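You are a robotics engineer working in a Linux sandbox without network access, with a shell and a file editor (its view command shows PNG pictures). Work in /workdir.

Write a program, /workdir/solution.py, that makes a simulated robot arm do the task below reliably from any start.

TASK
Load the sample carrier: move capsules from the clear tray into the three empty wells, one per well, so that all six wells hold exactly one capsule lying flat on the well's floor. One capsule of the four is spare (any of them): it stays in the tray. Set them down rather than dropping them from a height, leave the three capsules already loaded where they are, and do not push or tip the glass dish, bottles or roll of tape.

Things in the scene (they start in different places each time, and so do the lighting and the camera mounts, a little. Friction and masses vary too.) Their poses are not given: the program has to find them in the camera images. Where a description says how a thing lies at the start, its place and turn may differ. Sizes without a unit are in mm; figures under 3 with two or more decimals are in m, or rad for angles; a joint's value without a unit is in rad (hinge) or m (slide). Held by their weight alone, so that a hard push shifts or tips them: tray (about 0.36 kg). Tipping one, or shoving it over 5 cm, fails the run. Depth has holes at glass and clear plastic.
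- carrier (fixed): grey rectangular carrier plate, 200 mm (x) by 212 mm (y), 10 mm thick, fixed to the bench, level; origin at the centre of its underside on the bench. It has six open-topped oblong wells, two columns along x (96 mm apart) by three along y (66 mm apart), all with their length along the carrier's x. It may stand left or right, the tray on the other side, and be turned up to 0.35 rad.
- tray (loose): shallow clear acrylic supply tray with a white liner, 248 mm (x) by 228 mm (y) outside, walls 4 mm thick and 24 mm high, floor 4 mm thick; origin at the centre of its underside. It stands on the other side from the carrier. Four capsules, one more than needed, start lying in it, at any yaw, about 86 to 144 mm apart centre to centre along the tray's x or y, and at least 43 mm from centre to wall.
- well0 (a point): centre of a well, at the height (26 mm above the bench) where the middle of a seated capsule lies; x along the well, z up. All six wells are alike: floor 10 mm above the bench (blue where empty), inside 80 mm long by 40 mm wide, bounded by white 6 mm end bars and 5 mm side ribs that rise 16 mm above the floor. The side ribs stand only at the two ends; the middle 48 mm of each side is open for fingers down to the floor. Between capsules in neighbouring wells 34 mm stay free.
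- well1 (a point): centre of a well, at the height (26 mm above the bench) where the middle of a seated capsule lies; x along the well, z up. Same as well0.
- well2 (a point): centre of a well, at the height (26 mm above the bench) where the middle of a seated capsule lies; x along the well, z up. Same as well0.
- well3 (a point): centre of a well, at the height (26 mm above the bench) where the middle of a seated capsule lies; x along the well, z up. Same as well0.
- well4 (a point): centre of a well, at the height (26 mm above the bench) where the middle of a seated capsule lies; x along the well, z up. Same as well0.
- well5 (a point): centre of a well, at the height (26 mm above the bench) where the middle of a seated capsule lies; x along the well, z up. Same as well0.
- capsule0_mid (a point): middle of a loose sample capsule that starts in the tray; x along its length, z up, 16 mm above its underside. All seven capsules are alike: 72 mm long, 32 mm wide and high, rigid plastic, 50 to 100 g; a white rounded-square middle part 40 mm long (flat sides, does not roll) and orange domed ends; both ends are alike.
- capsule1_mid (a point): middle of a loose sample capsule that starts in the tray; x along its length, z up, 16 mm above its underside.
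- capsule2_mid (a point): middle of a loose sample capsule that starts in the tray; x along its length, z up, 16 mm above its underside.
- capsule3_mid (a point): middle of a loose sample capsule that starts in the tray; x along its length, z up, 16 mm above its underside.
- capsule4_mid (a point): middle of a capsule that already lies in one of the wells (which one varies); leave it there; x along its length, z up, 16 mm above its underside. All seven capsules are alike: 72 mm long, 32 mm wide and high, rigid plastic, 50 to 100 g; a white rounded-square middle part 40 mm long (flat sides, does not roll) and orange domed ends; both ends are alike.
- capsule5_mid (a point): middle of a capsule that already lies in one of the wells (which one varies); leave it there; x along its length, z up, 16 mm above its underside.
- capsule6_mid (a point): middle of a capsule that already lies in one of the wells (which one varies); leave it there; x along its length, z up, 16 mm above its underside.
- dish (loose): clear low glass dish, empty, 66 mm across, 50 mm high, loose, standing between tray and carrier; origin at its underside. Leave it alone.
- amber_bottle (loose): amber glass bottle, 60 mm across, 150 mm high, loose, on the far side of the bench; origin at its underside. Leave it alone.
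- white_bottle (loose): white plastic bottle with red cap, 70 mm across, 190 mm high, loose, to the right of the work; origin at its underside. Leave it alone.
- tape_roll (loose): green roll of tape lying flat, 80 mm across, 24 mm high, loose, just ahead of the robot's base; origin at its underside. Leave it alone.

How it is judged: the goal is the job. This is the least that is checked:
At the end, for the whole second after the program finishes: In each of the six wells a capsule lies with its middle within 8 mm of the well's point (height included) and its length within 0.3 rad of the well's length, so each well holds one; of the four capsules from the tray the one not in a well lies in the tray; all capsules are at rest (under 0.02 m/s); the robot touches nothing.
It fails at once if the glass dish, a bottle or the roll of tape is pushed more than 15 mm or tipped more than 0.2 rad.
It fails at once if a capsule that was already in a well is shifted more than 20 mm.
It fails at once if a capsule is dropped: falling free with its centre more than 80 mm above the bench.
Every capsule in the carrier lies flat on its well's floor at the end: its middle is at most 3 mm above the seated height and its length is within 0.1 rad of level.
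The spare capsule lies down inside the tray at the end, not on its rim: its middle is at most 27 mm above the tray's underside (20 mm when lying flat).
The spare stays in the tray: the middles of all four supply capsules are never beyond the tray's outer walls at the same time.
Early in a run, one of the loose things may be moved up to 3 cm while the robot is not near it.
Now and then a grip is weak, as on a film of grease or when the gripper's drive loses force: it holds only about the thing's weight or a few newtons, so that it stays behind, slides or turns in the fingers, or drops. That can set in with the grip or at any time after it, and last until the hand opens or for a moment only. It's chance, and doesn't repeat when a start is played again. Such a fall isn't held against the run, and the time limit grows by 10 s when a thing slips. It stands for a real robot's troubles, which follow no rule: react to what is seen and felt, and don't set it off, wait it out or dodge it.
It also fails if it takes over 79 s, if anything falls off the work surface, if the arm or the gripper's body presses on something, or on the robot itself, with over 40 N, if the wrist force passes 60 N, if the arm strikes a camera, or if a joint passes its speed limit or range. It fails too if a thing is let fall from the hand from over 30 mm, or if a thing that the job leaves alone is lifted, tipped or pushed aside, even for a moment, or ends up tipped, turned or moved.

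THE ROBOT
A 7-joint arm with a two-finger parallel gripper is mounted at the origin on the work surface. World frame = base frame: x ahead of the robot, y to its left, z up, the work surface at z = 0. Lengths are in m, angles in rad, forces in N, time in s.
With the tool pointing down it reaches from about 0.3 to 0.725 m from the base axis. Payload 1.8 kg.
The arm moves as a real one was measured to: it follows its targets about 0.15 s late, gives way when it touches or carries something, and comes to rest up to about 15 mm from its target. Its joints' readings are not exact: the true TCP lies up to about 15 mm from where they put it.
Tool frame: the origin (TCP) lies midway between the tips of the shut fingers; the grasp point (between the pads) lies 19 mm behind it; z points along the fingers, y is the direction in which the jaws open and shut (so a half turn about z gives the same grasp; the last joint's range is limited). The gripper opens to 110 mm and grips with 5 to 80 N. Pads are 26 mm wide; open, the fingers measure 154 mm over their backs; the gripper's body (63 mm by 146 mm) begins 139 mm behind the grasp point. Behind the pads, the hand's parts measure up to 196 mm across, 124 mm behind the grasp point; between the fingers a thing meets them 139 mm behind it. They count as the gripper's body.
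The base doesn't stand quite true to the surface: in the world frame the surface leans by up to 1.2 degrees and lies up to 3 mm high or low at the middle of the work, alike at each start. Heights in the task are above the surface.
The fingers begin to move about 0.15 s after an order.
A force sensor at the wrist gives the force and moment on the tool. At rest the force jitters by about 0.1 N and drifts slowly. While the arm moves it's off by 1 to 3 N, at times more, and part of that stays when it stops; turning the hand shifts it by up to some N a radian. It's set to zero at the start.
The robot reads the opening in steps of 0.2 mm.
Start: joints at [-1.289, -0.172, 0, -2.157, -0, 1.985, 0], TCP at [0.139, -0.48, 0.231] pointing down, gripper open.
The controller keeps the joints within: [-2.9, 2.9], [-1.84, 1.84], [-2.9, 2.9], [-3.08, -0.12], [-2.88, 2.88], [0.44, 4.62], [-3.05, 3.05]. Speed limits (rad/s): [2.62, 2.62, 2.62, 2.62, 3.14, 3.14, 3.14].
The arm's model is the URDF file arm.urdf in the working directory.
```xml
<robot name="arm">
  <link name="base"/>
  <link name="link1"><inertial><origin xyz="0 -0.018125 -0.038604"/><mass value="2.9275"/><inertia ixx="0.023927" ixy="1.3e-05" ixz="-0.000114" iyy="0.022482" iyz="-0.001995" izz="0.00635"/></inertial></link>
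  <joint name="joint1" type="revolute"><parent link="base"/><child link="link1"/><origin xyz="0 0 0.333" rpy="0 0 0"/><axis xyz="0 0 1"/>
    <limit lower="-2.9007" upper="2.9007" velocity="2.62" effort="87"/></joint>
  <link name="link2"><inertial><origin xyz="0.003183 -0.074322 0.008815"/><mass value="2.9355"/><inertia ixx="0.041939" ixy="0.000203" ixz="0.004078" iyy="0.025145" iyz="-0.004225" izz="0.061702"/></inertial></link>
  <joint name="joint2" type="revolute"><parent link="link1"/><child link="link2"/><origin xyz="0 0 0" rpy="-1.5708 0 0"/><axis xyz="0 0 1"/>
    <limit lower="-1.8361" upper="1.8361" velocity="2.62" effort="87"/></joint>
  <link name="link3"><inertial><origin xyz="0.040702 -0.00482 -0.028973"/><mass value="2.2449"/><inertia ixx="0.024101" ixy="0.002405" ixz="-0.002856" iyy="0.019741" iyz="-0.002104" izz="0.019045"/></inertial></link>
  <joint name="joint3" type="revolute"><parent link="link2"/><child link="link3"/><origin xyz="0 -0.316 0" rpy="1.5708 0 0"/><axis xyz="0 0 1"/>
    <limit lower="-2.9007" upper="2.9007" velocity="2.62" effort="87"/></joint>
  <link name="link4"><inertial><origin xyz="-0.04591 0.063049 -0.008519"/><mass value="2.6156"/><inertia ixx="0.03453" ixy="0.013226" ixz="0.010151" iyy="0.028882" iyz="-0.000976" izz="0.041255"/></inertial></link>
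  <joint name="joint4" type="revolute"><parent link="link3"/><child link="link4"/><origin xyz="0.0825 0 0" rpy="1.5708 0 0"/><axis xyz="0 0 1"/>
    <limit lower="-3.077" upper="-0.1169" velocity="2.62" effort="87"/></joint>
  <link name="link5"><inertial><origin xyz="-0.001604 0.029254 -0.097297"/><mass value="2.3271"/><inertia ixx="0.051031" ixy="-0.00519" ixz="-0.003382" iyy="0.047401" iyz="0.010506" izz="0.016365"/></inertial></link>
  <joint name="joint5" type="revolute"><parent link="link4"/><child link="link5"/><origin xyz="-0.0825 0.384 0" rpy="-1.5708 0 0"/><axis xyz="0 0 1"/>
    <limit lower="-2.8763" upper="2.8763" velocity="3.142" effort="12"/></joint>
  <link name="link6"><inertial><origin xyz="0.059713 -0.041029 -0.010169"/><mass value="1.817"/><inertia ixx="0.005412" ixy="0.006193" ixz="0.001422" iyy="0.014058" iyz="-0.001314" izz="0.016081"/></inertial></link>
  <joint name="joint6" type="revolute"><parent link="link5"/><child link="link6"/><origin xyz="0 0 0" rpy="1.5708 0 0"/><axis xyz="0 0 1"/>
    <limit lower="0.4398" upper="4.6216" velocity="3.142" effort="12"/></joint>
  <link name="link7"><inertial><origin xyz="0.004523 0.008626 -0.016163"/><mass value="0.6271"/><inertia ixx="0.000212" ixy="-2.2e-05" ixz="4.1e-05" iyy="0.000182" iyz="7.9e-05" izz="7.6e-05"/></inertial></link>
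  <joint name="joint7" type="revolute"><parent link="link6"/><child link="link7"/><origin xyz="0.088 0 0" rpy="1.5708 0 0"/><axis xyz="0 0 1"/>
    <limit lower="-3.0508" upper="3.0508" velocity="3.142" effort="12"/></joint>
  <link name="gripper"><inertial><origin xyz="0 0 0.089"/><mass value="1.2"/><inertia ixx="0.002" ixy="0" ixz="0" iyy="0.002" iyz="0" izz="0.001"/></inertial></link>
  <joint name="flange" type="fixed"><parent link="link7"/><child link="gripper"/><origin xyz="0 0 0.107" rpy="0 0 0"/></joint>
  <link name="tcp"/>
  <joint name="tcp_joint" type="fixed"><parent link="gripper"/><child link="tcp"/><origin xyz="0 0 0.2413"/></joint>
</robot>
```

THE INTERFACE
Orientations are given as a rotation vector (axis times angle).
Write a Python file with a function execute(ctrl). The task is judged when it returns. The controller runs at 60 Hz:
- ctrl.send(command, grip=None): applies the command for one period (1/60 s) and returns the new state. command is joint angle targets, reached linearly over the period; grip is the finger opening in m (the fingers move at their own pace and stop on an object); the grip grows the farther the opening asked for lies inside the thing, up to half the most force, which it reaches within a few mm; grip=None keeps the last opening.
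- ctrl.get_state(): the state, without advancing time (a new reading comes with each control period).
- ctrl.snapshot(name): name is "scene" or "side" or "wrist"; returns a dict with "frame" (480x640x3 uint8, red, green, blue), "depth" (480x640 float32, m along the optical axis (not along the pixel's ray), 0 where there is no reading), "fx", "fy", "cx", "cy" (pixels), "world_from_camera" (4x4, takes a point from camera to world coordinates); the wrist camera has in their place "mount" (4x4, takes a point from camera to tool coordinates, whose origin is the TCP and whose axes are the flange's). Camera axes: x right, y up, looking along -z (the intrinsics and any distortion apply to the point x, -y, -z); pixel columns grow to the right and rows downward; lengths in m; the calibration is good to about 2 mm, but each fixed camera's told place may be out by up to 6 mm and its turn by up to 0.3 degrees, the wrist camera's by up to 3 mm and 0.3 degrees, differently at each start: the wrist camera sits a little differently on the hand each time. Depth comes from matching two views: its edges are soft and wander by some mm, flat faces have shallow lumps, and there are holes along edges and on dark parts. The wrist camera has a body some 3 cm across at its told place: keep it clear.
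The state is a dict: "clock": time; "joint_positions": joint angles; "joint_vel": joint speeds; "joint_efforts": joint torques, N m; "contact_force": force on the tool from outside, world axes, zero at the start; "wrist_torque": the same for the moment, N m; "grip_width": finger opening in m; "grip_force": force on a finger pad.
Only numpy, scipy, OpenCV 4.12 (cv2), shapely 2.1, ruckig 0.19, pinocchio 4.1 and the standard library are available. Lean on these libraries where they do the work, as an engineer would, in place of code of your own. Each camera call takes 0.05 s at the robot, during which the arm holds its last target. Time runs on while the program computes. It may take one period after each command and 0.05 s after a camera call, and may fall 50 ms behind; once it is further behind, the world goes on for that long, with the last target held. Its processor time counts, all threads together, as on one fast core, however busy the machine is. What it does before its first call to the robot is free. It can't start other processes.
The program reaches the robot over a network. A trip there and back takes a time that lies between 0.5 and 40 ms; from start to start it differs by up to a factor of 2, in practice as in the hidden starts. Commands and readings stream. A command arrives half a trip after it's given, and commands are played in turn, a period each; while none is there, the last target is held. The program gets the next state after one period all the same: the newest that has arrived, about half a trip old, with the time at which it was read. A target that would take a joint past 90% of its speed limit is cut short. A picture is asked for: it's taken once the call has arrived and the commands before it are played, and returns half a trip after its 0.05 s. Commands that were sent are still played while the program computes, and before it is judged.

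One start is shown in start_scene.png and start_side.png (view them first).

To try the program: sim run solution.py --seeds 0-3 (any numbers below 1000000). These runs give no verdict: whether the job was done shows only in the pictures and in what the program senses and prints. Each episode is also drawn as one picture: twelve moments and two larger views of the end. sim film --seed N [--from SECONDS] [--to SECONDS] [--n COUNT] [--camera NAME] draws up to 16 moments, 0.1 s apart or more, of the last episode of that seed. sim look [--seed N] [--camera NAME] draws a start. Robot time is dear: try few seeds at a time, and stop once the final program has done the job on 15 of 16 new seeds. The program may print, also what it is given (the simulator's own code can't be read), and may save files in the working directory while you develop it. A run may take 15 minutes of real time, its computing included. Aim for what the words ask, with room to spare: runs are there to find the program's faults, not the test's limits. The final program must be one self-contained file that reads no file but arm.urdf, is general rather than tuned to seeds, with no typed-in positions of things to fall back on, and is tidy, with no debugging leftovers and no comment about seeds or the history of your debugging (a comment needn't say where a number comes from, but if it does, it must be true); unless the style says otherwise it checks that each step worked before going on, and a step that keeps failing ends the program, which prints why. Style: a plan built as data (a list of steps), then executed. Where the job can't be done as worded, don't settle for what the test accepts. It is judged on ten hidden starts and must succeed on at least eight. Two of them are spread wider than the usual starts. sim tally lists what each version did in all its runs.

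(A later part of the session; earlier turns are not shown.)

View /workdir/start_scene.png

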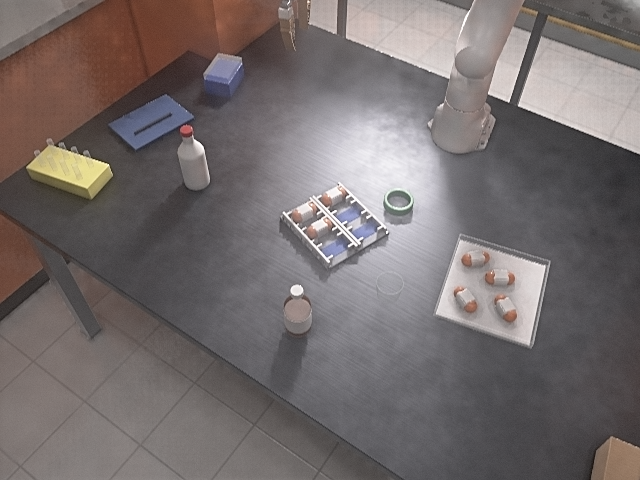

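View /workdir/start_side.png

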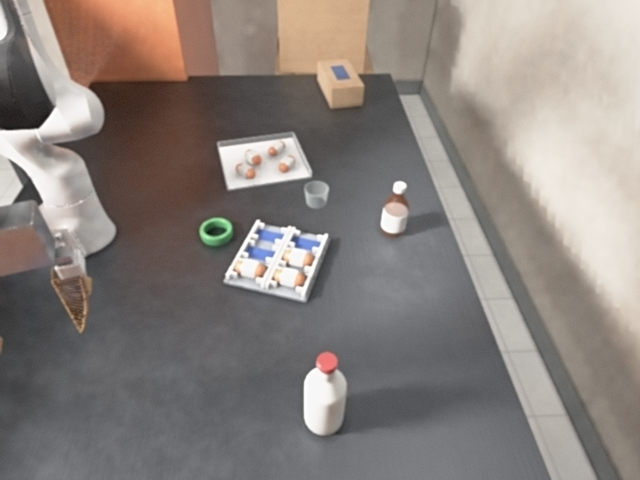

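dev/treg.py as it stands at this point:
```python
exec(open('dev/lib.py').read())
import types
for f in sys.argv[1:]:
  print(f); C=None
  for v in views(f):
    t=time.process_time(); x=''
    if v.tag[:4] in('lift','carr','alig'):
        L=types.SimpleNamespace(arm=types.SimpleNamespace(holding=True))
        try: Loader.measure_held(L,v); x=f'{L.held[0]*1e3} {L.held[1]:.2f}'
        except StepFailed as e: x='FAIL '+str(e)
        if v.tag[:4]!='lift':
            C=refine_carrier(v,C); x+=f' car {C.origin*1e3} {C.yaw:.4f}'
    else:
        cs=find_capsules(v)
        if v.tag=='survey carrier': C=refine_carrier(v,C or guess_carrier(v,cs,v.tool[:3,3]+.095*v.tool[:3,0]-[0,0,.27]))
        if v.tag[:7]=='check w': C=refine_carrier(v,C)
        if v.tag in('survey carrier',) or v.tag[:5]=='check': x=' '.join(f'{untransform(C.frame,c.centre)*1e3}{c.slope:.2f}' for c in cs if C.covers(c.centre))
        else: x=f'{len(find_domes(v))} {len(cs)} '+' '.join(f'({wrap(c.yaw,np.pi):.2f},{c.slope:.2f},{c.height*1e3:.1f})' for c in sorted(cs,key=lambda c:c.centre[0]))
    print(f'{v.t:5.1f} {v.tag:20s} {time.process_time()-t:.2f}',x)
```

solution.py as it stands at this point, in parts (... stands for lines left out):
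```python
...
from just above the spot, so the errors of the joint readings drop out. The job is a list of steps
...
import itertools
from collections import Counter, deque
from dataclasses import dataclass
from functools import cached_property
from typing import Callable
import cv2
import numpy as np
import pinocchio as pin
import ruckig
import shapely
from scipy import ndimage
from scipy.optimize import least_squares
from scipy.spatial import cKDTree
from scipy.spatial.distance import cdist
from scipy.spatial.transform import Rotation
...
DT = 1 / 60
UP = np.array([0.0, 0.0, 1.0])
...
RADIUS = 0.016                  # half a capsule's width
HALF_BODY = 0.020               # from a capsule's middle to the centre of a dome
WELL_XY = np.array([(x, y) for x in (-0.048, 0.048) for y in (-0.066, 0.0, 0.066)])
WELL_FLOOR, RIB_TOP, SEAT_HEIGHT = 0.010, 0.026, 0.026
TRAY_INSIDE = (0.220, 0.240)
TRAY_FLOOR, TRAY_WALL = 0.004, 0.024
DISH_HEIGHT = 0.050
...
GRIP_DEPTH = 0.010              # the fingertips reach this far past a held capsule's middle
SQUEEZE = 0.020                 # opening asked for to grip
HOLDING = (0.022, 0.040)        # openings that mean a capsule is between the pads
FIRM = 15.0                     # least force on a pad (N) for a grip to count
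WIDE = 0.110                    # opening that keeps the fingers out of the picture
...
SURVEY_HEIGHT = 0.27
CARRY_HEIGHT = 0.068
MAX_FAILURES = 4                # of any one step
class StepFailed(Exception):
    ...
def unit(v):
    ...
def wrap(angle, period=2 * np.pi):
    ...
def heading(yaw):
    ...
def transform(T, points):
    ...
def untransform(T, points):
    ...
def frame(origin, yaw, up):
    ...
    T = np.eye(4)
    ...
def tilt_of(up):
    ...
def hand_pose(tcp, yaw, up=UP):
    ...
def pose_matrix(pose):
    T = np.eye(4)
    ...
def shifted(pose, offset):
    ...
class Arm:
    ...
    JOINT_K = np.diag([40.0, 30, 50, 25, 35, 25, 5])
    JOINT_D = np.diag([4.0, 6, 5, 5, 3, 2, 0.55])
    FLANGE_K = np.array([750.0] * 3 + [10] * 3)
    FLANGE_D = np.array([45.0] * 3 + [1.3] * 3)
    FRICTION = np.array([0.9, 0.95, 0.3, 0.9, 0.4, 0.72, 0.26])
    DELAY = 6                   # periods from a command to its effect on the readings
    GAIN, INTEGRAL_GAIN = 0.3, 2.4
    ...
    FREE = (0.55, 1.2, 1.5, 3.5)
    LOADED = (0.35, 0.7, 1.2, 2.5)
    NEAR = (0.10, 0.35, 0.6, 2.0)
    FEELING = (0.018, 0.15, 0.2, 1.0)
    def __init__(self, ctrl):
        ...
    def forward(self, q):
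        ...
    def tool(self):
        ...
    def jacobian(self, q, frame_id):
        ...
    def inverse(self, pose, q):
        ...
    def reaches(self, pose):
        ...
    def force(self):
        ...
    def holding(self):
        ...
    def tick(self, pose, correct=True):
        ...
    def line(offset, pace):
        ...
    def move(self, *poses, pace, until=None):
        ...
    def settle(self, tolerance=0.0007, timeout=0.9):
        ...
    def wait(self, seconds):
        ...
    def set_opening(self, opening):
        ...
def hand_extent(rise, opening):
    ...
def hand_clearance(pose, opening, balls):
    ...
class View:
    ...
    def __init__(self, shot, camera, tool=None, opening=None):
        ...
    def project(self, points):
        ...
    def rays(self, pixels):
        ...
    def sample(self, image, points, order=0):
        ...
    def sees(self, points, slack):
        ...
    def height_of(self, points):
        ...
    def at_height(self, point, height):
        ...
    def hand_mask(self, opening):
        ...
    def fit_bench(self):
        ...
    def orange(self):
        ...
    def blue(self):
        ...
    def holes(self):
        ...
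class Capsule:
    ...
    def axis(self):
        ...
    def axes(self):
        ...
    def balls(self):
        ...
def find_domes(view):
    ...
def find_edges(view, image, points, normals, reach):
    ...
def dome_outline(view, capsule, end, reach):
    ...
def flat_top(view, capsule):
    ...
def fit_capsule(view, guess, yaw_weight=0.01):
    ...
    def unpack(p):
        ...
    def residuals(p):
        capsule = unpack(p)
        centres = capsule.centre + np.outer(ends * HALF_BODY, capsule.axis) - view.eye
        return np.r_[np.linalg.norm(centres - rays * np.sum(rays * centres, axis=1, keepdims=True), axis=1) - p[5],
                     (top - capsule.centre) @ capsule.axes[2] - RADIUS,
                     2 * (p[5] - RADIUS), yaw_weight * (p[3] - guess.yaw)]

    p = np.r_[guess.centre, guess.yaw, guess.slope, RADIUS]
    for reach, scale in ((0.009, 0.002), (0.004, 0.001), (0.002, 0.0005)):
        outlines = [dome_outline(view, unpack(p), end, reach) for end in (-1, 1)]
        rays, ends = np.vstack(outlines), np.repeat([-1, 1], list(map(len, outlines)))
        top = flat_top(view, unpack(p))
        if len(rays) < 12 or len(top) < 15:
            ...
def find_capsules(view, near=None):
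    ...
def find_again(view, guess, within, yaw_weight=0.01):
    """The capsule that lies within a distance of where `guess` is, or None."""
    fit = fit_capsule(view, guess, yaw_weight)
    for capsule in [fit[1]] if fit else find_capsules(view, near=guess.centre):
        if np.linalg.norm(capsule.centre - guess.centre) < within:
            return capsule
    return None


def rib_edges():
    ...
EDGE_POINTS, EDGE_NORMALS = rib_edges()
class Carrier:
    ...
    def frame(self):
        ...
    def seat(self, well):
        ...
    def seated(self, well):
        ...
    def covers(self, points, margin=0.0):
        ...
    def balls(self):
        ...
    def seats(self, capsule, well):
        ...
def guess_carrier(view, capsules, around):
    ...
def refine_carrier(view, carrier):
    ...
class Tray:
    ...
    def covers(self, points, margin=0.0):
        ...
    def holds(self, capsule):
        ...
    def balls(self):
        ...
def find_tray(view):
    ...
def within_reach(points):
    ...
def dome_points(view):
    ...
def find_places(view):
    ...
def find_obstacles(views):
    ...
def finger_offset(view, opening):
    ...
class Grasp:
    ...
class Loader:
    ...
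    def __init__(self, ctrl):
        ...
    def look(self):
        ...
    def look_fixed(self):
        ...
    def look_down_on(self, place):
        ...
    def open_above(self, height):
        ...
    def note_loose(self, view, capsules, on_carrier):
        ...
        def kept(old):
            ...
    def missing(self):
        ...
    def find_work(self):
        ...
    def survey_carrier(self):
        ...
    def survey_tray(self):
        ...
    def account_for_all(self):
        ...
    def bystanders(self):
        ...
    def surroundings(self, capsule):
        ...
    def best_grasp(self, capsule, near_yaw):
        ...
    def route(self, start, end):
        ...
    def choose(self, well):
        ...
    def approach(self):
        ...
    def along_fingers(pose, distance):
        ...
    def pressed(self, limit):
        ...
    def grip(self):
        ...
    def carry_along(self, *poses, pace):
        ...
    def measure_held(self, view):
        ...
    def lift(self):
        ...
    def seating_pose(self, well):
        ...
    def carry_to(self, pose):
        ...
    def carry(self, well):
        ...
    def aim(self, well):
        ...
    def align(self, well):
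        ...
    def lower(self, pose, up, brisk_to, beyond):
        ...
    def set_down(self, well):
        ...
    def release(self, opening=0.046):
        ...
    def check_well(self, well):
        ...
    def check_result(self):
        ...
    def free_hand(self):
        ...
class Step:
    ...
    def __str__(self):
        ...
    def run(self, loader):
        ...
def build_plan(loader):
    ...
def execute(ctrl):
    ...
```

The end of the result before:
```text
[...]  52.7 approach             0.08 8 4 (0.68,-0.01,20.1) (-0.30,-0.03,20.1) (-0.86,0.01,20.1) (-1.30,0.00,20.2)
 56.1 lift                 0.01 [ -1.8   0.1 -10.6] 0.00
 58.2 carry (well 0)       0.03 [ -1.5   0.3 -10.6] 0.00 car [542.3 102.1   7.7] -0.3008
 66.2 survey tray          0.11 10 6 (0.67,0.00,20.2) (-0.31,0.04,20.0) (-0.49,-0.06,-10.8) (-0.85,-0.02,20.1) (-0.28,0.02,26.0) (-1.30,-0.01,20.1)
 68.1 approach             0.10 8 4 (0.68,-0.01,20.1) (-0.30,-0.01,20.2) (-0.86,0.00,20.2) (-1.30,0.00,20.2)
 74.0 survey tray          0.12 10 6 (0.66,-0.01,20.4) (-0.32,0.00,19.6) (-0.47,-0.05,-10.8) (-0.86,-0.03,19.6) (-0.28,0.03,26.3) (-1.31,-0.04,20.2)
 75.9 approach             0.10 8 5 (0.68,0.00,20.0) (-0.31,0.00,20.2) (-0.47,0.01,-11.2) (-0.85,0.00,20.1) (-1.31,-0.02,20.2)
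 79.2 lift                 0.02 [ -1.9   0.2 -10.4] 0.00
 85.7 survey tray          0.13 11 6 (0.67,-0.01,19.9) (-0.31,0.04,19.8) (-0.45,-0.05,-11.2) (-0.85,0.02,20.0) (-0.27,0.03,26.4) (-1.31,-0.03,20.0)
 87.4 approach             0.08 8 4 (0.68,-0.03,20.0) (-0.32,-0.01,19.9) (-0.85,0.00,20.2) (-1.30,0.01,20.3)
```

```bash
cd /workdir; cat > dev/ed.py <<'E'
class Ed:
    def __enter__(s): s.s=open('/workdir/solution.py').read(); return s
    def __call__(s,a,b):
        assert s.s.count(a)==1,(s.s.count(a),a); s.s=s.s.replace(a,b)
    def __exit__(s,t,*a):
        if t is None: open('/workdir/solution.py','w').write(s.s)
E
PYTHONPATH=dev python3 - <<'E'
from ed import Ed
with Ed() as rep:
    rep("if len(rays) < 12 or len(top) < 15:","if len(rays) < 12 or len(top) < 15 or np.median(view.height_of(top)) < 2 * RADIUS - 0.003:")
    rep('''    for capsule in [fit[1]] if fit else find_capsules(view, near=guess.centre):
        if np.linalg.norm(capsule.centre - guess.centre) < within:
            return capsule
    return None
''','''    if fit and np.linalg.norm(fit[1].centre - guess.centre) < within:
        return fit[1]
    return next((capsule for capsule in find_capsules(view, near=guess.centre)
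                 if np.linalg.norm(capsule.centre - guess.centre) < within), None)
''')
E
OMP_NUM_THREADS=1 python3 dev/treg.py data/r*.pkl | grep -E "survey|FAIL" | cut -c1-190
```

```text
  2.5 survey carrier       0.09 [47.6  0.2 25.5]0.04 [-48.  -65.4  25.7]-0.00 [-48.    0.2  25.7]-0.03
  4.5 survey tray          0.10 13 5 (-1.33,0.02,19.7) (-0.45,-0.05,19.7) (0.32,-0.04,25.7) (-1.52,0.03,19.7) (0.93,-0.01,19.8)
 19.9 survey tray          0.08 12 4 (-1.33,-0.02,19.4) (-0.45,-0.03,19.8) (0.33,-0.03,25.5) (-1.52,0.02,20.0)
 37.7 survey tray          0.07 12 4 (-1.32,0.01,19.3) (0.30,0.00,25.5) (0.30,0.05,19.8) (-1.51,0.01,19.3)
 55.0 survey tray          0.07 12 4 (-1.33,0.05,19.6) (0.33,-0.03,25.4) (0.30,0.02,19.9) (-1.51,-0.03,19.7)
 72.3 survey tray          0.07 12 4 (-1.33,0.01,19.5) (0.30,0.01,25.4) (0.31,-0.01,19.4) (-1.51,0.01,19.5)
  2.3 survey carrier       0.15 [-49.3 -66.1  26. ]-0.02 [-49.3  -0.2  26. ]-0.02 [46.7 -0.  26.1]0.02
  3.7 survey tray          0.10 13 5 (0.05,-0.03,26.4) (0.06,-0.05,26.2) (-0.30,0.01,19.6) (-0.79,-0.04,19.8) (0.05,-0.02,25.8)
  6.3 survey tray          0.11 14 7 (0.04,0.01,26.5) (-0.04,0.06,26.6) (-0.31,0.02,19.8) (0.65,0.04,20.0) (-0.76,-0.02,19.8) (0.04,-0.02,25.5) (0.96,0.05,20.3)
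 22.3 survey tray          0.10 13 6 (0.10,-0.05,25.7) (0.00,0.01,26.1) (-0.30,0.01,19.7) (0.64,-0.01,20.0) (0.02,-0.00,25.8) (0.96,-0.00,20.0)
 35.3 survey tray          0.10 13 6 (0.08,-0.04,25.8) (0.07,-0.08,25.6) (-0.31,-0.01,19.6) (0.65,-0.00,19.7) (0.06,-0.06,25.6) (0.95,0.01,20.0)
 52.2 survey tray          0.09 13 6 (0.04,-0.01,25.9) (0.09,-0.08,25.7) (-0.31,0.01,19.8) (0.65,0.06,20.1) (0.04,-0.02,26.0) (0.04,0.03,19.7)
 64.8 survey tray          0.10 13 6 (0.09,-0.04,25.3) (0.19,-0.18,25.1) (-0.31,-0.03,19.8) (0.65,0.05,20.0) (0.01,-0.01,25.0) (0.05,0.00,19.7)
 77.0 survey tray          0.10 13 6 (0.09,-0.02,25.9) (0.12,-0.15,25.0) (-0.30,-0.01,19.9) (0.65,0.01,20.0) (0.04,-0.01,25.6) (0.04,-0.00,19.5)
  3.0 survey carrier       0.07 [-49.5  65.8  26.2]-0.02 [-49.3  -0.5  25.8]0.04 [47.  -0.6 26.3]-0.03
  4.8 survey tray          0.07 10 5 (0.67,-0.03,20.1) (-1.04,0.02,20.1) (-0.85,0.00,20.0) (-0.33,-0.04,26.0) (-1.30,0.00,19.7)
 17.0 survey tray          0.08 10 5 (0.67,0.01,20.1) (-1.03,0.05,20.0) (-0.86,-0.01,20.0) (-0.28,0.03,26.4) (-1.30,-0.02,19.9)
 33.9 survey tray          0.09 10 5 (0.67,0.00,19.8) (-0.31,0.01,20.0) (-0.86,-0.02,19.9) (-0.30,-0.01,26.7) (-1.31,-0.03,20.0)
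 50.9 survey tray          0.08 10 5 (0.67,0.00,20.3) (-0.31,-0.01,19.8) (-0.86,-0.02,20.2) (-0.34,-0.03,26.1) (-1.30,-0.01,20.5)
 66.2 survey tray          0.08 10 5 (0.67,0.00,20.2) (-0.31,0.04,20.0) (-0.85,-0.02,20.1) (-0.28,0.02,26.0) (-1.30,-0.01,20.1)
 74.0 survey tray          0.09 10 5 (0.66,-0.01,20.4) (-0.32,0.00,19.6) (-0.86,-0.03,19.6) (-0.28,0.03,26.3) (-1.31,-0.04,20.2)
 85.7 survey tray          0.10 11 5 (0.67,-0.01,19.9) (-0.31,0.04,19.8) (-0.85,0.02,20.0) (-0.27,0.03,26.4) (-1.31,-0.03,20.0)
```

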